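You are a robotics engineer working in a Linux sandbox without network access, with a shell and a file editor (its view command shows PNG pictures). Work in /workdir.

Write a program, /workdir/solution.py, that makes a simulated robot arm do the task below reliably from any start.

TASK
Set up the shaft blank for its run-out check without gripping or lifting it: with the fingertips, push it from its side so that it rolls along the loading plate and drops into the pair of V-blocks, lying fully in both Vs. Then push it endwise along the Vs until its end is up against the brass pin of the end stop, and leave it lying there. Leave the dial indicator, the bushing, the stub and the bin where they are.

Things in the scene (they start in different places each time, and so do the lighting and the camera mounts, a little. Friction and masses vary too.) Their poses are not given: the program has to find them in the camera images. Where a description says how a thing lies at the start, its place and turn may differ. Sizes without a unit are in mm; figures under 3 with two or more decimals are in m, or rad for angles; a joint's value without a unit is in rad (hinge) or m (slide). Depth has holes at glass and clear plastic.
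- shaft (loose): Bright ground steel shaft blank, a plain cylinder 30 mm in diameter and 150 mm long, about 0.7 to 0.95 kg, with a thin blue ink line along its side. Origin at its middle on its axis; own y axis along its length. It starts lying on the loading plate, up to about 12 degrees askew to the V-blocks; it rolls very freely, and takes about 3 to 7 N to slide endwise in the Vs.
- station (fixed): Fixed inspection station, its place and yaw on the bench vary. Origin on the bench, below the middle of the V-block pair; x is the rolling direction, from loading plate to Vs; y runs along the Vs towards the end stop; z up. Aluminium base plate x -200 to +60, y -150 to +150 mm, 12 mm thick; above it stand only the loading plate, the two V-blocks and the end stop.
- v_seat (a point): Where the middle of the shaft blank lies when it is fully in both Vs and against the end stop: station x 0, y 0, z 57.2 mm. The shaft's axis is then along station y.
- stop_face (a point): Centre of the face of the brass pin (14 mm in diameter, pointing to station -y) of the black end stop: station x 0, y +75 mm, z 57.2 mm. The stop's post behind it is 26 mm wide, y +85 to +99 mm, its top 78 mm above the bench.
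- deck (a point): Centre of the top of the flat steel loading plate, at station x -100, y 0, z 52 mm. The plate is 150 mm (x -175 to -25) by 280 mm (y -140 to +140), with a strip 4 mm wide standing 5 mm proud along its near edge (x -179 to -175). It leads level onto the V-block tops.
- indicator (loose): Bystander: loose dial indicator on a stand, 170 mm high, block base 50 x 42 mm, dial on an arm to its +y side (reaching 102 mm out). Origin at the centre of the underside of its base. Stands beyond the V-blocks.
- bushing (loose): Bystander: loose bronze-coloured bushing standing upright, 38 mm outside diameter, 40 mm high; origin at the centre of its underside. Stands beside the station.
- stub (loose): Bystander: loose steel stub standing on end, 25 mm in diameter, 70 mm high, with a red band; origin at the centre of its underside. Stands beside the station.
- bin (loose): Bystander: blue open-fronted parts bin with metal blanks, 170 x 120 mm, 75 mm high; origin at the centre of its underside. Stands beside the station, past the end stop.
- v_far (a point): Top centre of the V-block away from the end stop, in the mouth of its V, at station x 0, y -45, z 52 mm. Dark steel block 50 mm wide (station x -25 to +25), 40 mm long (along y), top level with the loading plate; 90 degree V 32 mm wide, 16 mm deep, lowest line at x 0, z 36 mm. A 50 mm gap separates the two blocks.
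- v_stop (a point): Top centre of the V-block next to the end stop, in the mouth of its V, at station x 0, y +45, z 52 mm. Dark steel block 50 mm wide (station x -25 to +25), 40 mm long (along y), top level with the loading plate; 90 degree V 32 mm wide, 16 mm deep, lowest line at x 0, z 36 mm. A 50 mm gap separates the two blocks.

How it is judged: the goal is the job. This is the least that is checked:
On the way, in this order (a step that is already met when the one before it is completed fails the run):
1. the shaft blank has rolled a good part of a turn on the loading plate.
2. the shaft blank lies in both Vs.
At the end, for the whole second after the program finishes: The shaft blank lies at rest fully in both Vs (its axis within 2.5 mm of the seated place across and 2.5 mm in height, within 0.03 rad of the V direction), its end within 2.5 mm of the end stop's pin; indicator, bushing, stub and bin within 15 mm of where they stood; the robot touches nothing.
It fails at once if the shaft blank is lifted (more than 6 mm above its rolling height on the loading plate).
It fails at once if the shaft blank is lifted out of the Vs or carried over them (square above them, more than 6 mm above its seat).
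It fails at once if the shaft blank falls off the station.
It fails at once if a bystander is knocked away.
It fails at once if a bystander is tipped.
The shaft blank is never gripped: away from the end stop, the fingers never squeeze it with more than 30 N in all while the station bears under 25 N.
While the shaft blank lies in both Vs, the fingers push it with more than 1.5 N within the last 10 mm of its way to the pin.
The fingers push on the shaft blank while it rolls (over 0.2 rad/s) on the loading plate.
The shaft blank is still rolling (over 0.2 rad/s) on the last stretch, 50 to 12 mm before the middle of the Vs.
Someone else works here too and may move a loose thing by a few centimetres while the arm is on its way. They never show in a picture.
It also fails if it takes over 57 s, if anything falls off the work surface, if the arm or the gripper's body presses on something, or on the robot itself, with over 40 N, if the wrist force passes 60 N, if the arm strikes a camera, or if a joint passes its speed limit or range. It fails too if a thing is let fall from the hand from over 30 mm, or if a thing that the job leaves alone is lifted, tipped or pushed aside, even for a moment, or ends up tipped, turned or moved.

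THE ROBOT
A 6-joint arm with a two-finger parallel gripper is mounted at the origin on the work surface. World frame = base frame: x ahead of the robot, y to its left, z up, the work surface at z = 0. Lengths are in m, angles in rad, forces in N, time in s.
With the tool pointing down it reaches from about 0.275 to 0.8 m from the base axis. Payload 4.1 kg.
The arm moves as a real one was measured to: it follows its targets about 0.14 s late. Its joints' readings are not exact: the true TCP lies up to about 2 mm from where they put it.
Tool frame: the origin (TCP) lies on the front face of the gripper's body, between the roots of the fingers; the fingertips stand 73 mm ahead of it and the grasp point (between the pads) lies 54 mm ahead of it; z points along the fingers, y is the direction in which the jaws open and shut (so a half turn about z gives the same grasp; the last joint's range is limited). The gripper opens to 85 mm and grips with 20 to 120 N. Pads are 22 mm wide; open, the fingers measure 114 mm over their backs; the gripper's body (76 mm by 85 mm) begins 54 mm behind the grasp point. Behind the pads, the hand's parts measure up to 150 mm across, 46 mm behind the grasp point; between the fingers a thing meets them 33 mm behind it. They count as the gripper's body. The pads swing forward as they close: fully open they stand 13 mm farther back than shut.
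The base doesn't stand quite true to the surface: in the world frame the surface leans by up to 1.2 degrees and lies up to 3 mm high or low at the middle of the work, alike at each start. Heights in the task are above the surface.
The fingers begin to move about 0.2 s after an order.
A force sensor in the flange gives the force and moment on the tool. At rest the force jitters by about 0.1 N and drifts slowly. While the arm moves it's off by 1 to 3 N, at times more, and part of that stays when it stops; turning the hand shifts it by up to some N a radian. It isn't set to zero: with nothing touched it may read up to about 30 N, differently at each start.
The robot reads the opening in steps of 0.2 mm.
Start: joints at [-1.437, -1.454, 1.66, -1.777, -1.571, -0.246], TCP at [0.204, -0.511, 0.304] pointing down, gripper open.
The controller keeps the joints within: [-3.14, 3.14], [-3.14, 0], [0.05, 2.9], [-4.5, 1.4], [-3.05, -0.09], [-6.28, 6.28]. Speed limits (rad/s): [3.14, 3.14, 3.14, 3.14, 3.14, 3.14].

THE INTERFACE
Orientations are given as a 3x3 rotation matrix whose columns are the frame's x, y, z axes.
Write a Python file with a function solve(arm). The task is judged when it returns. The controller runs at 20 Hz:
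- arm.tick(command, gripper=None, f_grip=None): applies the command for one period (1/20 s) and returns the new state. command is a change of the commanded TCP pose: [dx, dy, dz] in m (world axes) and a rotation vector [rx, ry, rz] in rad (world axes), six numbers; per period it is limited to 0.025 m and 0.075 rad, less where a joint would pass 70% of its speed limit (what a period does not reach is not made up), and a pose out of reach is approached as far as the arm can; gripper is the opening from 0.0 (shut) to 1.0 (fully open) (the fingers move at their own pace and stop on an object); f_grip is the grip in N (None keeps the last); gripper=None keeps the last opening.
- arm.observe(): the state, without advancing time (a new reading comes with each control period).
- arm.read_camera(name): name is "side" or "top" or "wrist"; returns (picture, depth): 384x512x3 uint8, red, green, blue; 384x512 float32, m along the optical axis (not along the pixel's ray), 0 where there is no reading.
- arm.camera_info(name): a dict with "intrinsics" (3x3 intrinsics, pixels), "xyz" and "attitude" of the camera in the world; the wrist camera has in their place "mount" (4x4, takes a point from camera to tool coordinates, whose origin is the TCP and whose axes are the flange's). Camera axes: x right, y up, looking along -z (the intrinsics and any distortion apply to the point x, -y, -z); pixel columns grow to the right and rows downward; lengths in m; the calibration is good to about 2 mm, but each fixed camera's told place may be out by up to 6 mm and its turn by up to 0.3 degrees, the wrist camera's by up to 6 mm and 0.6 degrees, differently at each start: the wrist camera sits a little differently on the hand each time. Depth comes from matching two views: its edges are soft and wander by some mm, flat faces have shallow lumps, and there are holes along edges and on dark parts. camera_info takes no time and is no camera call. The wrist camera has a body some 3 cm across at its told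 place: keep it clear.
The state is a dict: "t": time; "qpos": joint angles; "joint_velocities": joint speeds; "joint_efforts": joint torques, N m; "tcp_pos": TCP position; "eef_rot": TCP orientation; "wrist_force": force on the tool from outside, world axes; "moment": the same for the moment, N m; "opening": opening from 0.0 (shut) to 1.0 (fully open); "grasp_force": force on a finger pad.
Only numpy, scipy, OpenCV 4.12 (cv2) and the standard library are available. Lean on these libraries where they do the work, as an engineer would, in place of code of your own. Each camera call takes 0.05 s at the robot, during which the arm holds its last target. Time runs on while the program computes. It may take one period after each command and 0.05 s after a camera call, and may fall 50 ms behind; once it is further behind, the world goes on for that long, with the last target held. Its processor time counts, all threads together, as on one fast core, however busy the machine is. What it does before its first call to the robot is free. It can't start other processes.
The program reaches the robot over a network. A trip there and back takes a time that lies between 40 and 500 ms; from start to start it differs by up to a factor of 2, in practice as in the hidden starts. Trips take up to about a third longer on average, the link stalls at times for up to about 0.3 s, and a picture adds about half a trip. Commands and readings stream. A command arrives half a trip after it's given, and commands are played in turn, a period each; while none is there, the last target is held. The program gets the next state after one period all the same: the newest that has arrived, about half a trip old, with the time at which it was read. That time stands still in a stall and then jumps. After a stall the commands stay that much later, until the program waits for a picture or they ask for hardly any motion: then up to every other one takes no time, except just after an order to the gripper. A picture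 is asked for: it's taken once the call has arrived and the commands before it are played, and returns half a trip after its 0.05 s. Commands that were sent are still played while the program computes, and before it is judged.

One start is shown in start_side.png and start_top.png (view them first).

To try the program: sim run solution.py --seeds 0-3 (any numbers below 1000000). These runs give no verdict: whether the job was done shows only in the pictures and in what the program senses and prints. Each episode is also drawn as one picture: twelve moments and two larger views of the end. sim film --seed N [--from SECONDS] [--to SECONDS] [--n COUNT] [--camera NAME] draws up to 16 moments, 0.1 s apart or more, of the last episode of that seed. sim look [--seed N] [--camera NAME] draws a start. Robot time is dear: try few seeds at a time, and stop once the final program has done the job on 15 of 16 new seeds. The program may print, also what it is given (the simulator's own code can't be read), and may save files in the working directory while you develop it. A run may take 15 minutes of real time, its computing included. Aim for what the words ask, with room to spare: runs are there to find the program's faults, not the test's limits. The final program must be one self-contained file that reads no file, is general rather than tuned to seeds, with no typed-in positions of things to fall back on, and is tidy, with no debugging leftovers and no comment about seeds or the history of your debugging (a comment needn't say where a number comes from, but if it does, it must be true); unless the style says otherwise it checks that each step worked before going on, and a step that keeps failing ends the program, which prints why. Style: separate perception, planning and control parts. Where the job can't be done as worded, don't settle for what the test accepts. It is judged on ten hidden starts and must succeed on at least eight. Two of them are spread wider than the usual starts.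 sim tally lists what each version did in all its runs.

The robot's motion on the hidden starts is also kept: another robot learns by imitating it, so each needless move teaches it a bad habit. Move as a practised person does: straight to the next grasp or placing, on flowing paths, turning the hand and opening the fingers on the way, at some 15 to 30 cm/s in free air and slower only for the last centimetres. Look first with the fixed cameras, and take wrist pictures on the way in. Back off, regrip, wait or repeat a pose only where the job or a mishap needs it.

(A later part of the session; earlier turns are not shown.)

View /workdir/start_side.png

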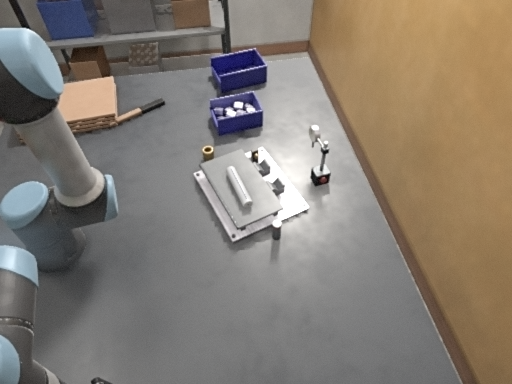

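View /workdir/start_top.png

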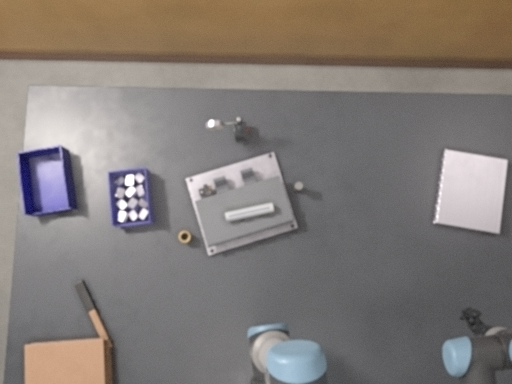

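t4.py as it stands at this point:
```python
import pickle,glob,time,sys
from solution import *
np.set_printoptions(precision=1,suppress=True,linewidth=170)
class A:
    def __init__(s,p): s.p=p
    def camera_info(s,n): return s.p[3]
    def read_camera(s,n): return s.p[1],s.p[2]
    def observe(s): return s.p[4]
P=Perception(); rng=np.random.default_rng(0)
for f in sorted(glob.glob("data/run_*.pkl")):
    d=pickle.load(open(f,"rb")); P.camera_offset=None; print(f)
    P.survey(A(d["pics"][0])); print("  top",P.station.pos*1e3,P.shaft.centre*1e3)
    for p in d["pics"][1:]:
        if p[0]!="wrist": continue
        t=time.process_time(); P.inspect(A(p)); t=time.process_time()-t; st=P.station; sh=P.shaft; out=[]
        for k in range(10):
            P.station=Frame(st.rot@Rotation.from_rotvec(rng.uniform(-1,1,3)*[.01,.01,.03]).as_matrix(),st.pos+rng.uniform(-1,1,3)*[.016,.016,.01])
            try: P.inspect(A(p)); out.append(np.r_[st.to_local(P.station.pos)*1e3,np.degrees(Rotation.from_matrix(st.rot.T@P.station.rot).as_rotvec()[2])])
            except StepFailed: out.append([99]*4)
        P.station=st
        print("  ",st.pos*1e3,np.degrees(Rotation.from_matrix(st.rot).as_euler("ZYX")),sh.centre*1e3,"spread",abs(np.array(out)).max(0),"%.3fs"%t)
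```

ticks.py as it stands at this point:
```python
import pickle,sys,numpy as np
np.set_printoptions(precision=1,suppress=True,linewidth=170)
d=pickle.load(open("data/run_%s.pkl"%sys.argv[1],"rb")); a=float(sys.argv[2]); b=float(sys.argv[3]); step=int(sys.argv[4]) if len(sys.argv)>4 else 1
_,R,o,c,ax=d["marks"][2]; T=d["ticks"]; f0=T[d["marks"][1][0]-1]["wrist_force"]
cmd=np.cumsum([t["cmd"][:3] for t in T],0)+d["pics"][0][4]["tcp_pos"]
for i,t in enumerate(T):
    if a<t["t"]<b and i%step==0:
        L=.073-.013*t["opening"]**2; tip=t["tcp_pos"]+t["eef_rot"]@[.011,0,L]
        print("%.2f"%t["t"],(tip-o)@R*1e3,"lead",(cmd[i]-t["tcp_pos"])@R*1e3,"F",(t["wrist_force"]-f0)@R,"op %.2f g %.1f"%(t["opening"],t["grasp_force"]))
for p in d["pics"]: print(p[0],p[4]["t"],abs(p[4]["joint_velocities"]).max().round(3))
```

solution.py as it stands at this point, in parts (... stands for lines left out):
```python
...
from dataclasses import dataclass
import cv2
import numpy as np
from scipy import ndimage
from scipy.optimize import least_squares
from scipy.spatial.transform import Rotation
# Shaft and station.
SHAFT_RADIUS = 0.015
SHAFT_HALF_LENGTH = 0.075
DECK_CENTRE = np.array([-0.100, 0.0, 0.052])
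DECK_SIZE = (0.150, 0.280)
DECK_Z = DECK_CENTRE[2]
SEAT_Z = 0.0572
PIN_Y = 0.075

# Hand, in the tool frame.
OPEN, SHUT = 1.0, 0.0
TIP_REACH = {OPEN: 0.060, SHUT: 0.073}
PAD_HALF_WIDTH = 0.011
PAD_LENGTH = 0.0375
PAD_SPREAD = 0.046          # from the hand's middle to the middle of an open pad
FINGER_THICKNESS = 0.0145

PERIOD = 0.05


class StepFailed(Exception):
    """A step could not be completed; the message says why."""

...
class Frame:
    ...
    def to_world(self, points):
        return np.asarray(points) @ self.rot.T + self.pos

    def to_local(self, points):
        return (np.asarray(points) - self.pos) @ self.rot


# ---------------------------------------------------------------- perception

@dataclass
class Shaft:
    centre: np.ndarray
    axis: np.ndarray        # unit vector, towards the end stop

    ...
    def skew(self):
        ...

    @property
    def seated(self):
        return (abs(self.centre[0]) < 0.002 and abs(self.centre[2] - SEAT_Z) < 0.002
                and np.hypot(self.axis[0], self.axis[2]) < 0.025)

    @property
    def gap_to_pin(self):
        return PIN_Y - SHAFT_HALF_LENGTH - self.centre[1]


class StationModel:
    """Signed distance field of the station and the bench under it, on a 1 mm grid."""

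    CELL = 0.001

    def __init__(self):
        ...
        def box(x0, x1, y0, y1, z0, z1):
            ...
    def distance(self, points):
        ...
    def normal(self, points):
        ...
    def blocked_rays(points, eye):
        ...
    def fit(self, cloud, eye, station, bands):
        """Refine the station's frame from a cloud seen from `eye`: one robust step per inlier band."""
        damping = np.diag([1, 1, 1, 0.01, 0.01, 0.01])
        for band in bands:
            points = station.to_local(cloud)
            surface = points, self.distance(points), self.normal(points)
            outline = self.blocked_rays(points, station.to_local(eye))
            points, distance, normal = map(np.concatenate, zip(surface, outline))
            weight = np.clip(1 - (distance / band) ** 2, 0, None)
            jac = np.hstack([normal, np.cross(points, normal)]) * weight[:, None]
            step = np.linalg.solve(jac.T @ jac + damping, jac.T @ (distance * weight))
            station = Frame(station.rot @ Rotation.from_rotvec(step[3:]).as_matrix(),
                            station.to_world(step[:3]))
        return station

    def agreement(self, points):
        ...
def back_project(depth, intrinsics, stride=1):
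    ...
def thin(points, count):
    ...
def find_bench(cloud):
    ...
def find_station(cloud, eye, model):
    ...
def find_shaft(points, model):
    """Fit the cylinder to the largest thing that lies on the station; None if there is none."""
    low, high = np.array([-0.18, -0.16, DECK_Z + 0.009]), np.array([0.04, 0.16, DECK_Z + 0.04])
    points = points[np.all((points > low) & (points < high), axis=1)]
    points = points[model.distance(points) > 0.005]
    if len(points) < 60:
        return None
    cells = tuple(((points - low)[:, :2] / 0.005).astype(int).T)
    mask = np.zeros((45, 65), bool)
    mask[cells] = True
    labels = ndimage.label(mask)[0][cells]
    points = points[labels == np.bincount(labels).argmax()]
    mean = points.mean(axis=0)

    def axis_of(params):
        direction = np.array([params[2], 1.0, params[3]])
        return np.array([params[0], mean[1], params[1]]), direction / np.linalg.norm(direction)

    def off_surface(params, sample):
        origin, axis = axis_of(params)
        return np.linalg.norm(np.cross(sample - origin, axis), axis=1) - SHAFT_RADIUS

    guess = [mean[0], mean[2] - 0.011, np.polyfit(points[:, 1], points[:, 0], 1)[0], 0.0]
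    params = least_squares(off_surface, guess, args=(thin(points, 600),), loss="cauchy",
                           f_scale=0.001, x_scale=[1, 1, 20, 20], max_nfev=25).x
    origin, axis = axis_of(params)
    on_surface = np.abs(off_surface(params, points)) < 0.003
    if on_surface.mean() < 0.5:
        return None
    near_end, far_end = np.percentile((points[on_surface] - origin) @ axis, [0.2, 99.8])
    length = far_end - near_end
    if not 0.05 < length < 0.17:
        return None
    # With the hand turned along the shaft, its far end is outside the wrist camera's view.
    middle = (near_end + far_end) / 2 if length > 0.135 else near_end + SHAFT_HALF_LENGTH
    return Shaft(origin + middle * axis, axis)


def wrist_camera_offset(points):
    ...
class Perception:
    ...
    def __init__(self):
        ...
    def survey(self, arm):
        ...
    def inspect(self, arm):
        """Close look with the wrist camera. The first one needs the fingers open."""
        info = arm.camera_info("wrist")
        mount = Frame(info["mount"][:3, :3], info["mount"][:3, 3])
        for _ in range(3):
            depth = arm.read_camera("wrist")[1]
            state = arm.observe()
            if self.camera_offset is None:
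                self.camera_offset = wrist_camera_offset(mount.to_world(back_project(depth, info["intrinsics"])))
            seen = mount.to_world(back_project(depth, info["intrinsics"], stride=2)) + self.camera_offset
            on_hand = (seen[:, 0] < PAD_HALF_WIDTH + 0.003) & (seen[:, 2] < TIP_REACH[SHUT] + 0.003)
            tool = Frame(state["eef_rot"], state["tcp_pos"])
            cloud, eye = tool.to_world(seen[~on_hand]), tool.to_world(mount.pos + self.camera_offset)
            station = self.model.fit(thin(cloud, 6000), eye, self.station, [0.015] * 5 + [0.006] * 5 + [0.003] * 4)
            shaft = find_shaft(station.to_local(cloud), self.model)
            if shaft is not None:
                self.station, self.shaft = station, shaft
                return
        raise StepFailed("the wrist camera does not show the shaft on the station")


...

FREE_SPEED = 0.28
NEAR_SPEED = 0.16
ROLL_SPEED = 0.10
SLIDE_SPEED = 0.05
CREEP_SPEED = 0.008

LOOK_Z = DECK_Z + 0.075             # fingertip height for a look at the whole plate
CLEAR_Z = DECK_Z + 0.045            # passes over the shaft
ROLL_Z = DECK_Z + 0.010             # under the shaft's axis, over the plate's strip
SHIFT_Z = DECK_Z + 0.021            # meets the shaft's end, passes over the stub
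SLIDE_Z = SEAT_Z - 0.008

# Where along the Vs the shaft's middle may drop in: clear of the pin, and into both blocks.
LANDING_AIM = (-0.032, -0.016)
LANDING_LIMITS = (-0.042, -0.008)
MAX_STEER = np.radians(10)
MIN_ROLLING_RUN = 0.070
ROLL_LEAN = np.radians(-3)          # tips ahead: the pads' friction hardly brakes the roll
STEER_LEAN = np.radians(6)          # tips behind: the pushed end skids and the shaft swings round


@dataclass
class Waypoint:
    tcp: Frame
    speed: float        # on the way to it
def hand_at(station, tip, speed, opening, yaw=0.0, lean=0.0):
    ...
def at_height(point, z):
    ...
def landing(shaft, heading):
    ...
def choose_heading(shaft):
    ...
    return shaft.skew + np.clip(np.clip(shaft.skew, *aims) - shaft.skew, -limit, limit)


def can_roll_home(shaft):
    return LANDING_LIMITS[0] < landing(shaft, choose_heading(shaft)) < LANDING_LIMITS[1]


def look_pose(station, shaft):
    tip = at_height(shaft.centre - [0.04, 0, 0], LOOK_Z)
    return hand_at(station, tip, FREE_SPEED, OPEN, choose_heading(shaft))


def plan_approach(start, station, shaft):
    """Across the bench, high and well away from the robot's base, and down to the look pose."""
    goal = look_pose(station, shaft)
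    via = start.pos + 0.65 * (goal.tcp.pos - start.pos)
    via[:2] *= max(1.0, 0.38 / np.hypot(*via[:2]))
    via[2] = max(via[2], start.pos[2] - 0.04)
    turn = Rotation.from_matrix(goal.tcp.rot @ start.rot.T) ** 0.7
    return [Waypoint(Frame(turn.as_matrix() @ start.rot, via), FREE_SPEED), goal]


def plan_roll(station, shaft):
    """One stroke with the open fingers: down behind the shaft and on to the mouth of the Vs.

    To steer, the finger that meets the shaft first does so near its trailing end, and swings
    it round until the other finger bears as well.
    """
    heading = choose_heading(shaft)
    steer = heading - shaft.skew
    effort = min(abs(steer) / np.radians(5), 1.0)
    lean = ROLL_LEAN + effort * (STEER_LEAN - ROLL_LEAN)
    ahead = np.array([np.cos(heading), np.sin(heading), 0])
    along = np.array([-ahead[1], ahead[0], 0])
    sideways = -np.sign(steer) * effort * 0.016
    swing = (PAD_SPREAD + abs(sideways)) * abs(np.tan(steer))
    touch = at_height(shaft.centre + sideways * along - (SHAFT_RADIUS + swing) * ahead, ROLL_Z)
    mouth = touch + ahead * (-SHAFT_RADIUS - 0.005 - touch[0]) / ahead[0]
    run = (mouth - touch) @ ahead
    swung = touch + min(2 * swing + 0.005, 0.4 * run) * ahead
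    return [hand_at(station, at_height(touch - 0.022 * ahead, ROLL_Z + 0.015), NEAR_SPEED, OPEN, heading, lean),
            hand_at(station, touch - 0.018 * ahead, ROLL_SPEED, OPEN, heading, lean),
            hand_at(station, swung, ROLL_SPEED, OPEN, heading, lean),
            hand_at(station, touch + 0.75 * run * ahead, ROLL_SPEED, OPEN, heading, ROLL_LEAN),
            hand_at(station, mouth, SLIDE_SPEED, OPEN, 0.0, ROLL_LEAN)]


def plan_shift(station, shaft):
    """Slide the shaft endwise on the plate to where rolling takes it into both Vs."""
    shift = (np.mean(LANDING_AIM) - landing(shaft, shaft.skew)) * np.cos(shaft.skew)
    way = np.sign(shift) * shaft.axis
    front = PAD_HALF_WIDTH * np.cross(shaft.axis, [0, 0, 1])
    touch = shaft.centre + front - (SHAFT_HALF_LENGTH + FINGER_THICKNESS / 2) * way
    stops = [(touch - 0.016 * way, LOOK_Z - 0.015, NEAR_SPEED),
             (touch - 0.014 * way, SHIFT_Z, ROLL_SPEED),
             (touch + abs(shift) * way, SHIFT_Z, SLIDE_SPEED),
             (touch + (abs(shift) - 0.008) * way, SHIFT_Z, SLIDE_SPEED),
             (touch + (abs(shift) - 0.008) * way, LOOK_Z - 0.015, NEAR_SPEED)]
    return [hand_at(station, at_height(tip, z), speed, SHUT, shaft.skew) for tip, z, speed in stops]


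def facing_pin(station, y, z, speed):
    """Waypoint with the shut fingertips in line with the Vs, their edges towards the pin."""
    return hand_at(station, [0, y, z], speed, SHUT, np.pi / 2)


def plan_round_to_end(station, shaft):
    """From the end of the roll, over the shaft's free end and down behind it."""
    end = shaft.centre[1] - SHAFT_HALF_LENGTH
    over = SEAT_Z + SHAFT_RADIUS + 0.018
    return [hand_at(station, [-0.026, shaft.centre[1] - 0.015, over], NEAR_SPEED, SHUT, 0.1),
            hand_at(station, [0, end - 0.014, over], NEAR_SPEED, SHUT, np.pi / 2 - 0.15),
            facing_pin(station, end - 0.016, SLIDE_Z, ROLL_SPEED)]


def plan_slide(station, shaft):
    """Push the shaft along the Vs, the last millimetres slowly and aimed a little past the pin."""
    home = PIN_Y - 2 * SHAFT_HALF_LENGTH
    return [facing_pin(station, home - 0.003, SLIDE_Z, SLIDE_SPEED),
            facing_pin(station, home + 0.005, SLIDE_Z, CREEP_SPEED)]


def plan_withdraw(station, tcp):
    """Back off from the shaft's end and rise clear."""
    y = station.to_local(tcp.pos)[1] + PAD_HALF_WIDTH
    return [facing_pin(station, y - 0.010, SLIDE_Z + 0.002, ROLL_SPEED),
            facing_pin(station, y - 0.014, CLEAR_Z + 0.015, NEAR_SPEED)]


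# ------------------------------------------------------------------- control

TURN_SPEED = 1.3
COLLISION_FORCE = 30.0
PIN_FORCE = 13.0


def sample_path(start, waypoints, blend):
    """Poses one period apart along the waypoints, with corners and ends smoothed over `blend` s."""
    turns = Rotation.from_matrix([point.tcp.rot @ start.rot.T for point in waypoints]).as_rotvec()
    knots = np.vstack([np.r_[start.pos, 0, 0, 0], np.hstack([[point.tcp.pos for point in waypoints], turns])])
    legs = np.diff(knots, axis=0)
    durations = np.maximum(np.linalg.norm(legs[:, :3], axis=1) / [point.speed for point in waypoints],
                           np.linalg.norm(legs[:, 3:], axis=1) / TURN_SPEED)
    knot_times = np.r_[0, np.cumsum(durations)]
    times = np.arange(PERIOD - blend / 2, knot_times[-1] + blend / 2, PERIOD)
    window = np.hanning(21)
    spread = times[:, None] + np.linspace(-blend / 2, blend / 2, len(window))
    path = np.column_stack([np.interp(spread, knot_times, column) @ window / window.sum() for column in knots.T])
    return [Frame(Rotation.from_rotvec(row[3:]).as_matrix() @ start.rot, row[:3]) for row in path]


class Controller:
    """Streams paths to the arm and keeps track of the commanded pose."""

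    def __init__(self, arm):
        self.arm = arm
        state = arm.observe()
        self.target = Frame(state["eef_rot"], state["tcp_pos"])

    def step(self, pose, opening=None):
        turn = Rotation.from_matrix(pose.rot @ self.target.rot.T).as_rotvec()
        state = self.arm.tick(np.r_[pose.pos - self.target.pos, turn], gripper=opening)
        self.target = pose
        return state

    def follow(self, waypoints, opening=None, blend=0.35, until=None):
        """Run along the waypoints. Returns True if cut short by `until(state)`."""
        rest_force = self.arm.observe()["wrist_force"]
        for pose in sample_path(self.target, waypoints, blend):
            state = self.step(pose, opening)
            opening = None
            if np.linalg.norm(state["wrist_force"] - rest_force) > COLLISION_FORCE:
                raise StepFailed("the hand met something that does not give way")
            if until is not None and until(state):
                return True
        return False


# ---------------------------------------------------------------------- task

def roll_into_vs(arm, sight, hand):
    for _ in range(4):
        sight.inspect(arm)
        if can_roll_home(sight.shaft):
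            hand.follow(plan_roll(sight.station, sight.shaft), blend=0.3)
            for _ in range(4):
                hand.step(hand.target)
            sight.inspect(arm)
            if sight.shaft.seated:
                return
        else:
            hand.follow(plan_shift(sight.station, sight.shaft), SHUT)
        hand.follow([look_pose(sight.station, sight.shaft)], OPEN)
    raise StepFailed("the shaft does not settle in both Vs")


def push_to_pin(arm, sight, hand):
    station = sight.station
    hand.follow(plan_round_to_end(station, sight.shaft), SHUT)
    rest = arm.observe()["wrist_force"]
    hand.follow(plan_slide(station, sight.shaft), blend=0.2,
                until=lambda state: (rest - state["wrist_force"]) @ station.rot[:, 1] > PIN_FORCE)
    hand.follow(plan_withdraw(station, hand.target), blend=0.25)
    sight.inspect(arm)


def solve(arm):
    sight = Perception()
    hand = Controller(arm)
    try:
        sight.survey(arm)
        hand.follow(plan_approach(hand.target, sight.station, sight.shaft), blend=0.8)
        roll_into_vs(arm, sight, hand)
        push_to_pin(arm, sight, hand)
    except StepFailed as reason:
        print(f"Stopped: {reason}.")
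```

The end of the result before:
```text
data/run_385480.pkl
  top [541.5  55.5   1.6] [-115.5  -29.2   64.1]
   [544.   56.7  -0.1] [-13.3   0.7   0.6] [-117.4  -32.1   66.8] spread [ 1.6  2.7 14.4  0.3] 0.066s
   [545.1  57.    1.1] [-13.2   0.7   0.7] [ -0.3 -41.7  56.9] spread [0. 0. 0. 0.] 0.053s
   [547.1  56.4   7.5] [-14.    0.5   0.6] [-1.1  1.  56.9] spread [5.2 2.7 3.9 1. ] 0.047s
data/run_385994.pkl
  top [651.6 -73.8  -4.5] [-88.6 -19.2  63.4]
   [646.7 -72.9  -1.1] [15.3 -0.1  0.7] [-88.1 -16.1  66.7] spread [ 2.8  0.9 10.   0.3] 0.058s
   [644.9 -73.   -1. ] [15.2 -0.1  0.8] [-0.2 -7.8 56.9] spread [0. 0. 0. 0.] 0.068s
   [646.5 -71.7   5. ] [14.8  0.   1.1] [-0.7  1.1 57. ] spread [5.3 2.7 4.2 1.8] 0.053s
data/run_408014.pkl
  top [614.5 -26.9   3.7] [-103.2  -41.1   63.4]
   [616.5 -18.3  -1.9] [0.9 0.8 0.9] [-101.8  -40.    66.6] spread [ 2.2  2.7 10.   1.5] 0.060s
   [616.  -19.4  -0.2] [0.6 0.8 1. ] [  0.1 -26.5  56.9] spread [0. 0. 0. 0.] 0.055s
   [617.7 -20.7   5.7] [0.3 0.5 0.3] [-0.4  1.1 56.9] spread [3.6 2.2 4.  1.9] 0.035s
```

```bash
cd /workdir; python3 - <<'E'
s=open("solution.py").read()
s=s.replace('''        damping = np.diag([1, 1, 1, 0.01, 0.01, 0.01])
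''','''        offsets = station.to_local(cloud) - DECK_CENTRE
        on_deck = np.all(np.abs(offsets) < [0.06, 0.125, 0.02], axis=1)
        if on_deck.any():
            station = Frame(station.rot, station.to_world([0, 0, np.median(offsets[on_deck, 2])]))
        damping = np.diag([1, 1, 1, 0.01, 0.01, 0.01])
''')
open("solution.py","w").write(s)
E
OMP_NUM_THREADS=1 OPENBLAS_NUM_THREADS=1 python3 t4.py; python3 ticks.py 385994 3.6 9.2 2;  python3 ticks.py 408014 8.6 10
```

```text
data/run_385480.pkl
  top [541.5  55.5   1.6] [-115.6  -29.7   64.1]
   [544.   56.7  -0.1] [-13.3   0.7   0.6] [-117.4  -32.1   66.8] spread [0. 0. 0. 0.] 0.043s
   [545.1  57.    1.1] [-13.2   0.7   0.7] [ -0.3 -41.7  56.9] spread [99. 99. 99. 99.] 0.032s
   [547.1  56.4   7.5] [-14.    0.5   0.6] [-1.1  1.  56.9] spread [0. 0. 0. 0.] 0.037s
data/run_385994.pkl
  top [651.6 -73.8  -4.5] [-88.6 -19.2  63.4]
   [646.7 -72.9  -1.1] [15.3 -0.1  0.7] [-88.1 -16.1  66.7] spread [0. 0. 0. 0.] 0.040s
   [644.9 -73.   -1. ] [15.2 -0.1  0.8] [-0.2 -7.8 56.9] spread [0. 0. 0. 0.] 0.036s
   [646.5 -71.7   5. ] [14.8  0.   1.1] [-0.7  1.1 57. ] spread [0. 0. 0. 0.] 0.034s
data/run_408014.pkl
  top [614.5 -26.9   3.7] [-103.2  -41.    63.4]
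   [616.5 -18.3  -1.9] [0.9 0.8 0.9] [-101.8  -40.    66.6] spread [0. 0. 0. 0.] 0.042s
   [616.  -19.4  -0.2] [0.6 0.8 1. ] [  0.1 -26.5  56.9] spread [99. 99. 99. 99.] 0.035s
   [617.7 -20.7   5.7] [0.3 0.5 0.3] [-0.4  1.1 56.9] spread [0. 0. 0. 0.] 0.035s
3.64 [-130.9   -4.7   83.4] lead [  4.6   3.9 -19.9] F [-0.3  0.2 -0.6] op 1.00 g 0.0
3.74 [-130.6   -2.    72.4] lead [ 12.5   1.2 -10.5] F [-1.5 -0.8 -1.1] op 1.00 g 0.0
3.85 [-125.9   -1.    65. ] lead [17.5  0.3 -3.2] F [-1.2 -0.8 -0.7] op 1.00 g 0.0
3.95 [-117.9   -0.9   62.7] lead [19.4  0.2 -0.8] F [-0.4 -0.7 -0.9] op 1.00 g 0.0
4.03 [-110.3   -0.8   62.1] lead [21.8  0.1 -0.3] F [-7.4  1.1  5.8] op 1.00 g 3.6
4.15 [-98.8  -0.9  62. ] lead [20.3  0.2 -0.5] F [-6.9  0.8  6.4] op 1.00 g 3.8
4.24 [-88.9  -0.9  62. ] lead [21.   0.2 -0.8] F [-3.5 -0.2  3.1] op 1.00 g 1.9
4.35 [-76.1  -0.8  61.8] lead [20.   0.2 -0.9] F [-2.6  0.6  2.1] op 1.00 g 1.3
4.45 [-63.7  -0.7  61.6] lead [18.2  0.1 -0.6] F [-0.9  0.3  0.7] op 1.00 g 0.9
4.54 [-52.9  -0.6  61.6] lead [15.2  0.1 -0.3] F [-0.3 -0.4  0.3] op 1.00 g 0.0
4.65 [-43.   -0.5  61.7] lead [11.9  0.1 -0. ] F [ 0.  -0.3 -0.1] op 1.00 g 0.0
4.74 [-36.9  -0.5  61.8] lead [11.4  0.1  0. ] F [-0.2 -1.3 -0.4] op 1.00 g 0.0
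4.84 [-31.4  -0.5  61.9] lead [10.7  0.1  0. ] F [-0.5 -0.5  0.1] op 1.00 g 0.0
4.94 [-26.3  -0.4  61.9] lead [ 7.9  0.1 -0. ] F [-0.8 -0.   0.1] op 1.00 g 0.0
5.05 [-21.5  -0.4  61.9] lead [ 3.4  0.  -0. ] F [-0.3 -0.6 -0.5] op 1.00 g 0.0
5.14 [-19.3  -0.4  61.9] lead [ 1.1 -0.   0. ] F [-0.2 -0.2 -0.1] op 1.00 g 0.0
5.41 [-18.2  -0.4  61.9] lead [ 0. -0.  0.] F [-0.4 -0.5  0.1] op 1.00 g 0.0
5.50 [-18.2  -0.4  61.9] lead [-0.2 -1.2  2.1] F [-0.6 -0.3 -0.1] op 1.00 g 0.0
5.60 [-18.3  -0.6  62.1] lead [-1.1 -5.9 10.7] F [-0.4 -0.2 -0.2] op 1.00 g 0.0
5.71 [-18.8  -2.   61.8] lead [ -2.2 -11.8  21.1] F [-0.4 -1.6 -1. ] op 0.87 g 0.0
5.81 [-20.2  -6.4  66.5] lead [ -2.1 -15.1  24.8] F [-0.3  0.2 -1.2] op 0.71 g 0.0
5.90 [-22.  -12.4  74.5] lead [  0.4 -16.9  19.3] F [ 0.1  0.4 -0.2] op 0.54 g 0.0
6.00 [-23.3 -19.6  83.3] lead [  4.1 -17.4   8.8] F [ 0.2 -0.2  0.6] op 0.36 g 0.0
6.10 [-22.6 -26.6  88.1] lead [  6.3 -17.7   2.5] F [-0.2 -0.1 -0.5] op 0.18 g 0.0
6.20 [-20.5 -33.4  89.6] lead [  7.2 -17.9   0.6] F [-1.   1.3 -1.9] op 0.01 g 0.0
6.29 [-18.  -39.7  90.1] lead [  7.7 -18.6   0.1] F [-1.7  0.7 -0.1] op 0.00 g 0.0
6.40 [-15.1 -47.3  90.2] lead [  7.5 -18.    0. ] F [-2.9  1.  -0.9] op 0.00 g 0.0
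6.51 [-12.3 -55.   90.2] lead [  7.2 -17.3  -0. ] F [ 0.6  1.6 -0.4] op 0.00 g 0.0
6.60 [-10.  -61.6  90.2] lead [  7.5 -17.9  -0. ] F [-3.   1.2 -1.1] op 0.00 g 0.0
6.70 [ -7.6 -68.9  90.2] lead [  7.5 -17.9  -0. ] F [-2.3  0.  -0.6] op 0.00 g 0.0
6.80 [ -5.4 -76.4  90.2] lead [  7.2 -17.2  -1. ] F [-3.8  0.3 -0.8] op 0.00 g 0.0
6.90 [ -3.3 -84.   90.1] lead [  5.6 -13.1  -6.3] F [-3.1  0.1  0.2] op 0.00 g 0.0
7.00 [ -1.4 -90.9  88.8] lead [  3.1  -6.9 -14.3] F [-5.5  0.1  0.9] op 0.00 g 0.0
7.10 [ -0.4 -95.2  84. ] lead [  1.6  -2.9 -19.5] F [-4.3 -1.4 -0.5] op 0.00 g 0.0
7.21 [ -0.1 -97.1  75. ] lead [  1.   -1.4 -19.7] F [-4.1 -1.7  0.6] op 0.00 g 0.0
7.30 [ -0.  -97.8  66.2] lead [  0.7  -0.9 -16.1] F [-5.  -1.4 -0.1] op 0.00 g 0.0
7.41 [ -0.  -98.4  56.8] lead [ 0.3 -0.4 -7.6] F [-5.  -1.  -0.1] op 0.00 g 0.0
7.50 [ -0.1 -98.6  51.8] lead [ 0.2  0.5 -2.6] F [-5.4 -1.3 -0.9] op 0.00 g 0.0
7.59 [ -0.1 -98.6  49.9] lead [ 0.1  4.9 -0.7] F [-5.3 -0.9 -0.1] op 0.00 g 0.0
7.70 [ -0.  -97.6  49.3] lead [ 0.   8.8 -0.1] F [-4.9 -1.3  0.1] op 0.00 g 0.0
7.80 [ -0.1 -94.1  49.2] lead [ 0.1 10.3  0. ] F [-4.6 -1.1 -0.7] op 0.00 g 0.0
7.90 [ -0.  -89.5  49.2] lead [-0.  10.4  0. ] F [-4.6 -0.8 -0.6] op 0.00 g 0.0
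8.00 [ -0.  -84.7  49.2] lead [-0.   7.3  0. ] F [-4.8 -0.9 -0.3] op 0.00 g 0.0
8.10 [ -0.  -81.   49.3] lead [ 0.   4.4 -0.1] F [-4.3 -8.2 -2.6] op 0.00 g 3.4
8.21 [ -0.  -78.7  49.3] lead [ 0.1  2.9 -0.2] F [-3.6 -8.5 -1.9] op 0.00 g 3.6
8.31 [ -0.1 -77.6  49.4] lead [ 0.1  2.5 -0.2] F [-3.8 -8.4 -1.5] op 0.00 g 3.7
8.41 [ -0.1 -76.7  49.3] lead [ 0.1  2.5 -0.2] F [-4.2 -8.4 -2.3] op 0.00 g 3.7
8.50 [ -0.1 -76.   49.3] lead [ 0.1  2.5 -0.2] F [-4.1 -8.4 -1.8] op 0.00 g 3.7
8.60 [ -0.1 -75.2  49.3] lead [ 0.1  2.5 -0.2] F [-4.  -8.4 -1.9] op 0.00 g 3.7
8.71 [ -0.1 -74.3  49.3] lead [ 0.1  2.5 -0.2] F [-4.1 -8.1 -1.9] op 0.00 g 3.7
8.79 [ -0.1 -74.1  49.4] lead [ 0.2  2.9 -0.2] F [ -3.8 -14.1  -2.9] op 0.00 g 6.5
8.91 [ -0.3 -73.9  49.6] lead [ 0.3  1.8 -0.2] F [ -3.3 -20.   -3.3] op 0.00 g 9.4
9.00 [ -0.3 -73.8  49.7] lead [ 0.4 -4.2  2.1] F [ -3.9 -21.6  -3.7] op 0.00 g 10.3
9.10 [ -0.4 -74.3  49.8] lead [ 0.4 -7.5 13.2] F [-4.8 -7.9 -4.8] op 0.00 g 3.6
top 0.1167 0.001
wrist 2.9917 0.019
wrist 5.3583 0.002
wrist 9.6583 0.112
8.62 [ -0.1 -92.3  49.2] lead [ 0.1 12.2 -0. ] F [  3.1 -13.   -1.9] op 0.00 g 2.8
8.67 [ -0.1 -90.3  49.2] lead [ 0.1 11.9 -0. ] F [  3.1 -13.1  -2.1] op 0.00 g 2.8
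8.72 [ -0.1 -87.4  49.2] lead [ 0.1  9.8 -0. ] F [  2.1 -13.   -2.3] op -0.00 g 2.8
8.78 [ -0.1 -84.9  49.2] lead [0.1 7.7 0. ] F [  2.3 -13.6  -2.3] op -0.00 g 2.8
8.82 [ -0.2 -82.6  49.2] lead [0.1 5.8 0. ] F [  1.8 -13.1  -1.7] op -0.00 g 2.8
8.86 [ -0.2 -81.3  49.1] lead [0.1 4.9 0. ] F [  1.7 -13.2  -1.3] op -0.00 g 2.8
8.93 [ -0.2 -79.5  49.1] lead [0.2 3.5 0. ] F [  1.6 -13.1  -1.5] op -0.00 g 2.8
8.96 [ -0.2 -78.8  49.1] lead [0.2 3.2 0. ] F [  1.8 -13.2  -1.7] op -0.00 g 2.9
9.03 [ -0.2 -77.8  49.1] lead [0.2 2.6 0. ] F [  2.  -13.7  -1.7] op -0.00 g 2.9
9.07 [ -0.2 -77.4  49.2] lead [0.2 2.6 0. ] F [  2.  -13.6  -1.7] op -0.00 g 3.0
9.13 [ -0.2 -76.9  49.1] lead [0.2 2.5 0. ] F [  2.2 -14.   -1.7] op -0.00 g 3.0
9.18 [ -0.2 -76.6  49.1] lead [0.2 2.6 0. ] F [  1.7 -13.8  -1.7] op -0.00 g 3.0
9.22 [ -0.2 -76.2  49.2] lead [0.2 2.5 0. ] F [  2.1 -13.5  -1.4] op -0.00 g 3.0
9.28 [ -0.2 -75.7  49.2] lead [0.2 2.5 0. ] F [  2.2 -13.7  -1.4] op -0.00 g 3.0
9.32 [ -0.2 -75.3  49.1] lead [0.2 2.5 0. ] F [  1.8 -13.7  -1.1] op -0.00 g 3.0
9.37 [ -0.2 -75.   49.1] lead [0.2 2.6 0. ] F [  1.9 -13.9  -0.9] op -0.00 g 3.0
9.43 [ -0.2 -74.6  49.2] lead [0.2 2.5 0. ] F [  2.  -13.8  -0.9] op -0.00 g 3.1
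9.47 [ -0.2 -74.2  49.2] lead [0.2 2.6 0. ] F [  2.3 -16.9  -1.6] op -0.00 g 4.5
9.52 [ -0.2 -74.2  49.2] lead [ 0.2  2.9 -0. ] F [  2.4 -18.8  -2.2] op -0.00 g 5.6
9.56 [ -0.2 -74.1  49.2] lead [ 0.2  3.2 -0. ] F [  3.1 -21.2  -2.5] op -0.00 g 6.7
9.62 [ -0.2 -74.   49.3] lead [ 0.2  3.  -0.1] F [  3.5 -24.7  -3.2] op -0.00 g 8.4
9.68 [ -0.1 -73.9  49.3] lead [0.1 2.1 0. ] F [  3.8 -27.3  -3.2] op -0.00 g 9.7
9.72 [ -0.1 -73.9  49.4] lead [ 0.1 -0.4  0.5] F [  3.9 -29.3  -3.2] op -0.00 g 10.7
9.78 [ -0.1 -73.8  49.4] lead [ 0.1 -4.   2.3] F [  3.9 -30.5  -3.3] op -0.00 g 11.4
9.82 [ -0.1 -74.   49.5] lead [ 0.1 -6.5  6.6] F [  4.  -28.3  -3.6] op -0.00 g 10.5
9.86 [ -0.2 -74.1  49.5] lead [ 0.2 -7.6 13.4] F [  4.1 -24.2  -3.7] op -0.00 g 8.2
9.93 [ -0.2 -74.8  50.1] lead [ 0.2 -7.3 20.7] F [ 4.1 -6.7 -1.6] op 0.00 g 0.0
9.97 [ -0.2 -75.8  51.3] lead [ 0.2 -6.7 27.5] F [ 4.  -6.8 -1.7] op 0.00 g 0.0
top 0.1333 0.001
wrist 3.1417 0.026
wrist 5.7167 0.004
wrist 10.4667 0.096
```

```bash
cd /workdir; python3 - <<'E'
s=open("solution.py").read()
s=s.replace("FINGER_THICKNESS = 0.0145\n","").replace("PAD_LENGTH = 0.0375\n","PAD_LENGTH = 0.0375\nPAD_THICKNESS = 0.0075\n")
s=s.replace("PIN_Y = 0.075\n","HOME_END_Y = -0.075         # the shaft's free end when its other end is at the pin\n")
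s=s.replace('''    @property
    def gap_to_pin(self):
        return PIN_Y - SHAFT_HALF_LENGTH - self.centre[1]
''','''    @property
    def on_plate(self):
        return self.centre[0] < -0.03

    @property
    def end_y(self):
        """Station y of the end that points away from the stop."""
        return self.centre[1] - SHAFT_HALF_LENGTH
''')
s=s.replace('''    # With the hand turned along the shaft, its far end is outside the wrist camera's view.
    middle = (near_end + far_end) / 2 if length > 0.135 else near_end + SHAFT_HALF_LENGTH
''','''    # With the hand turned along the shaft, its far end is outside the wrist camera's view.
    # Soft edges in the depth picture take about 1 mm off an end.
    middle = (near_end + far_end) / 2 if length > 0.135 else near_end - 0.001 + SHAFT_HALF_LENGTH
''')
s=s.replace('''            shaft = find_shaft(station.to_local(cloud), self.model)
            if shaft is not None:
''','''            shaft = find_shaft(station.to_local(cloud), self.model)
            if shaft is not None and np.linalg.norm(station.pos - self.station.pos) < 0.03:
''')
s=s.replace("STEER_LEAN = np.radians(6) ","STEER_LEAN = np.radians(9) ").replace("LOOK_Z = DECK_Z + 0.075","LOOK_Z = DECK_Z + 0.070")
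s=s.replace("CLEAR_Z = DECK_Z + 0.045            # passes over the shaft\n","OVER_Z = SEAT_Z + 0.033             # passes over the seated shaft\n")
a=s.index("def look_pose")
s=s[:a]+'''def look_pose(station, shaft):
    tip = at_height(shaft.centre - [0.04, 0, 0], LOOK_Z)
    return hand_at(station, tip, FREE_SPEED, OPEN, choose_heading(shaft))


def plan_approach(start, station, shaft):
    """Across the bench, high and well away from the robot's base, and down to the look pose."""
    goal = look_pose(station, shaft)
    via = start.pos + 0.65 * (goal.tcp.pos - start.pos)
    via[:2] *= max(1.0, 0.38 / np.hypot(*via[:2]))
    via[2] = max(via[2], start.pos[2] - 0.04)
    turn = Rotation.from_matrix(goal.tcp.rot @ start.rot.T) ** 0.7
    return [Waypoint(Frame(turn.as_matrix() @ start.rot, via), FREE_SPEED), goal]


def plan_rise(station, tcp):
    """Straight up until the fingers, open or shut, are clear of the shaft."""
    above = at_height(station.to_local(tcp.pos), LOOK_Z + TIP_REACH[OPEN])
    return [Waypoint(Frame(tcp.rot, station.to_world(above)), NEAR_SPEED)]


def plan_roll(station, shaft):
    """One stroke with the open fingers: down behind the shaft and on to the mouth of the Vs.

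    To steer, the finger that meets the shaft first does so near its trailing end, and swings
    it round until the other finger bears as well.
    """
    heading = choose_heading(shaft)
    steer = heading - shaft.skew
    effort = min(abs(steer) / np.radians(5), 1.0)
    lean = ROLL_LEAN + effort * (STEER_LEAN - ROLL_LEAN)
    ahead = np.array([np.cos(heading), np.sin(heading), 0])
    along = np.array([-ahead[1], ahead[0], 0])
    sideways = -np.sign(steer) * effort * 0.016
    swing = (PAD_SPREAD + abs(sideways)) * abs(np.tan(steer))
    touch = at_height(shaft.centre + sideways * along - (SHAFT_RADIUS + swing) * ahead, ROLL_Z)
    run = (-SHAFT_RADIUS - 0.005 - touch[0]) / ahead[0]
    return [hand_at(station, at_height(touch - 0.022 * ahead, ROLL_Z + 0.015), NEAR_SPEED, OPEN, heading, lean),
            hand_at(station, touch - 0.018 * ahead, ROLL_SPEED, OPEN, heading, lean),
            hand_at(station, touch + min(2 * swing + 0.005, 0.4 * run) * ahead, ROLL_SPEED, OPEN, heading, lean),
            hand_at(station, touch + 0.8 * run * ahead, ROLL_SPEED, OPEN, heading, ROLL_LEAN),
            hand_at(station, touch + run * ahead, ROLL_SPEED, OPEN, 0.0, ROLL_LEAN)]


def plan_square_up(station, shaft):
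    """For a shaft hung askew on the Vs: push its trailing end in, fingers square to the station."""
    x = shaft.centre[0] - SHAFT_RADIUS - PAD_SPREAD * abs(np.tan(shaft.skew)) - 0.012
    stops = [(x, OVER_Z, NEAR_SPEED), (x, ROLL_Z, ROLL_SPEED), (-SHAFT_RADIUS - 0.002, ROLL_Z, SLIDE_SPEED / 2)]
    return [hand_at(station, [x, shaft.centre[1], z], speed, OPEN, 0.0, ROLL_LEAN) for x, z, speed in stops]


def plan_shift(station, shaft):
    """Slide the shaft endwise on the plate to where rolling takes it into both Vs."""
    shift = (np.mean(LANDING_AIM) - landing(shaft, shaft.skew)) * np.cos(shaft.skew)
    way = np.sign(shift) * shaft.axis
    front = PAD_HALF_WIDTH * np.cross(shaft.axis, [0, 0, 1])
    touch = shaft.centre + front - (SHAFT_HALF_LENGTH + PAD_THICKNESS) * way
    stops = [(-0.018, LOOK_Z - 0.012, ROLL_SPEED), (-0.016, SHIFT_Z, ROLL_SPEED),
             (abs(shift), SHIFT_Z, SLIDE_SPEED), (abs(shift) - 0.008, SHIFT_Z + 0.004, SLIDE_SPEED)]
    return [hand_at(station, at_height(touch + travel * way, z), speed, SHUT, shaft.skew)
            for travel, z, speed in stops]


def facing_pin(station, y, z, speed):
    """Waypoint with the shut fingertips in line with the Vs, their edges towards the pin."""
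    return hand_at(station, [0, y, z], speed, SHUT, np.pi / 2)


def plan_round_to_end(station, shaft):
    """From behind the seated shaft to above its free end, turning the hand on the way."""
    return [hand_at(station, [-0.024, shaft.centre[1] - 0.018, OVER_Z], NEAR_SPEED, SHUT, 0.2),
            hand_at(station, [0, shaft.end_y - 0.015, OVER_Z], NEAR_SPEED, SHUT, np.pi / 2 - 0.25)]


def plan_slide(station, shaft):
    """Down behind the shaft's end and along the Vs, the last millimetres slowly, aiming past the pin."""
    return [facing_pin(station, min(shaft.end_y, HOME_END_Y) - 0.014, SLIDE_Z, NEAR_SPEED),
            facing_pin(station, HOME_END_Y - 0.001, SLIDE_Z, SLIDE_SPEED),
            facing_pin(station, HOME_END_Y + 0.004, SLIDE_Z, CREEP_SPEED)]


def plan_withdraw(station, tcp):
    """Back off from the shaft's end and rise clear."""
    y = station.to_local(tcp.pos)[1] + PAD_HALF_WIDTH
    return [facing_pin(station, y - 0.012, SLIDE_Z + 0.002, ROLL_SPEED),
            facing_pin(station, y - 0.016, LOOK_Z - 0.01, NEAR_SPEED)]


# ------------------------------------------------------------------- control

TURN_SPEED = 1.3
BLOCKED_FORCE = 30.0
PIN_FORCE_RISE = 5.0


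def sample_path(start, waypoints, blend):
    """Poses one period apart along the waypoints, with corners and ends smoothed over `blend` s."""
    turns = Rotation.from_matrix([point.tcp.rot @ start.rot.T for point in waypoints]).as_rotvec()
    knots = np.vstack([np.r_[start.pos, 0, 0, 0], np.hstack([[point.tcp.pos for point in waypoints], turns])])
    legs = np.diff(knots, axis=0)
    durations = np.maximum(np.linalg.norm(legs[:, :3], axis=1) / [point.speed for point in waypoints],
                           np.linalg.norm(legs[:, 3:], axis=1) / TURN_SPEED)
    knot_times = np.r_[0, np.cumsum(durations)]
    times = np.arange(PERIOD - blend / 2, knot_times[-1] + blend / 2, PERIOD)
    window = np.hanning(21)
    spread = times[:, None] + np.linspace(-blend / 2, blend / 2, len(window))
    path = np.column_stack([np.interp(spread, knot_times, column) @ window / window.sum() for column in knots.T])
    return [Frame(Rotation.from_rotvec(row[3:]).as_matrix() @ start.rot, row[:3]) for row in path]


def tool_pose(state):
    return Frame(state["eef_rot"], state["tcp_pos"])


class PinFeeler:
    """Tells when the push rises above the sliding force measured just short of the pin."""

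    def __init__(self, station):
        self.station = station
        self.sliding = None

    def __call__(self, state):
        tip = self.station.to_local(tool_pose(state).to_world([PAD_HALF_WIDTH, 0, TIP_REACH[SHUT]]))
        push = -state["wrist_force"] @ self.station.rot[:, 1]
        if self.sliding is None and tip[2] < SLIDE_Z + 0.003 and tip[1] > HOME_END_Y - 0.002:
            self.sliding = push
        return self.sliding is not None and push > self.sliding + PIN_FORCE_RISE


class Controller:
    """Streams paths to the arm and keeps track of the commanded pose."""

    def __init__(self, arm):
        self.arm = arm
        self.target = tool_pose(arm.observe())

    def step(self, pose, opening=None):
        turn = Rotation.from_matrix(pose.rot @ self.target.rot.T).as_rotvec()
        state = self.arm.tick(np.r_[pose.pos - self.target.pos, turn], gripper=opening)
        self.target = pose
        return state

    def follow(self, waypoints, opening=None, blend=0.35, until=None):
        """Run along the waypoints, or until `until(state)`. If blocked, give way and return False."""
        rest_force = self.arm.observe()["wrist_force"]
        for pose in sample_path(self.target, waypoints, blend):
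            state = self.step(pose, opening)
            opening = None
            if np.linalg.norm(state["wrist_force"] - rest_force) > BLOCKED_FORCE:
                for back in sample_path(self.target, [Waypoint(tool_pose(state), FREE_SPEED)], 2 * PERIOD):
                    self.step(back)
                return False
            if until is not None and until(state):
                break
        return True

    def travel(self, waypoints, opening=None, blend=0.35):
        """A move on which nothing should be touched."""
        if not self.follow(waypoints, opening, blend):
            raise StepFailed("the hand met something in its way")

    def settle(self):
        """Let the arm catch up with its target, so that a picture matches the pose that is read."""
        state = self.arm.observe()
        for _ in range(30):
            if np.linalg.norm(state["tcp_pos"] - self.target.pos) < 0.003:
                return
            state = self.step(self.target)
        self.target = tool_pose(state)


# ---------------------------------------------------------------------- task

def look(arm, sight, hand):
    hand.settle()
    sight.inspect(arm)
    return sight.station, sight.shaft


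def roll_into_vs(arm, sight, hand):
    """Starts at the look pose; ends with the shaft seen seated."""
    for _ in range(4):
        station, shaft = look(arm, sight, hand)
        if shaft.seated:
            return
        if shaft.on_plate and not can_roll_home(shaft):
            hand.follow(plan_shift(station, shaft), SHUT)
        else:
            hand.follow((plan_roll if shaft.on_plate else plan_square_up)(station, shaft), blend=0.3)
            for _ in range(3):      # the shaft may still be rocking into its seat
                if look(arm, sight, hand)[1].seated:
                    return
        hand.travel(plan_rise(station, hand.target) + [look_pose(sight.station, sight.shaft)], OPEN)
    raise StepFailed("the shaft does not settle in both Vs")


def push_to_pin(arm, sight, hand):
    """Ends with the hand clear and the shaft seen seated at the pin."""
    station, shaft = sight.station, sight.shaft
    lead_in = plan_round_to_end(station, shaft)
    for _ in range(3):
        hand.follow(lead_in + plan_slide(station, shaft), SHUT, until=PinFeeler(station))
        hand.travel(plan_withdraw(station, hand.target), blend=0.25)
        station, shaft = look(arm, sight, hand)
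        if not shaft.seated:
            raise StepFailed("the shaft left its seat in the Vs while it was pushed")
        if shaft.end_y > HOME_END_Y - 0.0015:
            return
        lead_in = [facing_pin(station, shaft.end_y - 0.015, OVER_Z, NEAR_SPEED)]
    raise StepFailed("the shaft stays short of the end stop")


def solve(arm):
    sight = Perception()
    hand = Controller(arm)
    try:
        sight.survey(arm)
        hand.travel(plan_approach(hand.target, sight.station, sight.shaft), blend=0.8)
        roll_into_vs(arm, sight, hand)
        push_to_pin(arm, sight, hand)
    except StepFailed as reason:
        print(f"Stopped: {reason}.")
    else:
        gap = 1000 * (HOME_END_Y - sight.shaft.end_y)
        print(f"Done: the shaft lies in both Vs, measured gap to the pin {gap:.1f} mm.")
'''
s=s.replace('''            tool = Frame(state["eef_rot"], state["tcp_pos"])
''','').replace('''            state = arm.observe()
            if self.camera_offset''','''            tool = tool_pose(arm.observe())
            if self.camera_offset''')
tp='''def tool_pose(state):
    return Frame(state["eef_rot"], state["tcp_pos"])


'''
s=s.replace(tp,"").replace("# ---------------------------------------------------------------- perception",tp+"# ---------------------------------------------------------------- perception")
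open("solution.py","w").write(s)
E
cat solution.py devtail.py > dev.py; for k in 5 9 13 21; do sim run dev.py --seeds $k & done | grep -v -E "drawn|^1 run"; wait
```

```text
seed 9: ran (12.16 s, 0.16 s of it while the program computed)
  peaks (forces smoothed over 0.04 s; joint_speed as a share of its limit): {'wrist_N': 20.32, 'joint_speed': 0.43}
  printed:
    survey t=0.23 st [651.6 -73.8  -4.5] yaw 15.5 shaft [-88.6 -19.2  63.4] skew 10.0 pitch 2.5 nat -4 head 2.0 land -16
    inspect t=3.11 st [646.2 -73.6  -0.6] yaw 15.3 shaft [-88.2 -16.1  66.7] skew 9.5 pitch -0.1 nat -1 head 0.1 land -16
    inspect t=5.17 st [645.2 -72.9  -0.9] yaw 15.1 shaft [ -0.2 -10.2  56.9] skew 0.1 pitch 0.0 SEATED
    inspect t=8.38 st [646.6 -71.2   0. ] yaw 14.7 shaft [-1.  -3.2 57. ] skew 0.5 pitch 0.0 SEATED
    inspect t=10.82 st [645.8 -71.3   0. ] yaw 15.0 shaft [-0.2  0.1 56.9] skew 0.1 pitch 0.0 SEATED
    Done: the shaft lies in both Vs, measured gap to the pin -0.1 mm.
    log 385994 off [-0.3 -3.4  2. ]
seed 13: ran (13.75 s, 0.14 s of it while the program computed)
  peaks (forces smoothed over 0.04 s; joint_speed as a share of its limit): {'wrist_N': 31.65, 'joint_speed': 0.46}
  printed:
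    survey t=0.27 st [634.7 168.5   3.2] yaw -14.0 shaft [-116.2  -13.8   62.7] skew -12.6 pitch 1.8 nat -40 head -8.9 land -32
    inspect t=3.97 st [630.2 165.5   1.4] yaw -14.5 shaft [-116.8  -15.8   66.7] skew -11.3 pitch 0.0 nat -39 head -7.9 land -32
    inspect t=6.22 st [631.3 166.8   1.5] yaw -14.2 shaft [ -0.1 -30.2  56.9] skew -0.1 pitch 0.0 SEATED
    inspect t=9.60 st [632.5 168.6   2.3] yaw -14.3 shaft [  0.3 -16.6  56.8] skew -0.3 pitch -0.1 SEATED
    inspect t=12.42 st [632.7 168.3   2.2] yaw -14.4 shaft [-0.2  0.1 56.8] skew 0.0 pitch -0.0 SEATED
    Done: the shaft lies in both Vs, measured gap to the pin -0.1 mm.
    log 409930 off [-0.3 -4.   3.3]
seed 5: ran (13.65 s, 0.22 s of it while the program computed)
  peaks (forces smoothed over 0.04 s; joint_speed as a share of its limit): {'wrist_N': 26.26, 'joint_speed': 0.47}
  printed:
    survey t=0.12 st [541.5  55.5   1.6] yaw -12.4 shaft [-115.6  -29.7   64.1] skew -12.4 pitch 0.3 nat -55 head -2.4 land -35
    inspect t=3.50 st [543.7  54.8   0. ] yaw -13.2 shaft [-117.3  -31.    66.8] skew -10.5 pitch -0.0 nat -53 head -0.5 land -32
    inspect t=5.92 st [545.3  56.9   0.8] yaw -13.3 shaft [ -0.3 -37.8  56.9] skew -0.0 pitch -0.0 SEATED
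    inspect t=8.80 st [547.2  56.3   0.9] yaw -13.2 shaft [ -0.2 -37.8  56.9] skew -0.2 pitch -0.0 SEATED
    inspect t=12.31 st [546.3  57.3   0.8] yaw -13.5 shaft [-0.3  0.2 57. ] skew 0.1 pitch 0.1 SEATED
    Done: the shaft lies in both Vs, measured gap to the pin -0.2 mm.
    log 385480 off [-4.1 -2.5 -2.6]
seed 21: ran (13.57 s, 0.21 s of it while the program computed)
  peaks (forces smoothed over 0.04 s; joint_speed as a share of its limit): {'wrist_N': 30.11, 'joint_speed': 0.47}
  printed:
    survey t=0.22 st [613.4 102.2   4.3] yaw -23.8 shaft [-88.8 -12.6  64.2] skew -9.5 pitch -1.0 nat -27 head -9.5 land -27
    inspect t=3.92 st [606.5  96.1   0.8] yaw -24.2 shaft [-91.9 -14.4  66.7] skew -8.9 pitch 0.0 nat -29 head -8.9 land -29
    inspect t=6.05 st [607.4  96.6   1.3] yaw -24.1 shaft [ -0.1 -27.1  56.9] skew 0.1 pitch -0.0 SEATED
    inspect t=9.37 st [609.3  97.2   1.9] yaw -24.2 shaft [  0.2 -14.8  56.9] skew 0.2 pitch 0.1 SEATED
    inspect t=12.19 st [609.1  97.1   1.7] yaw -24.1 shaft [ 0.2 -0.1 57. ] skew -0.2 pitch 0.2 SEATED
    Done: the shaft lies in both Vs, measured gap to the pin 0.1 mm.
    log 407357 off [-2.3 -1.2  1.5]
```

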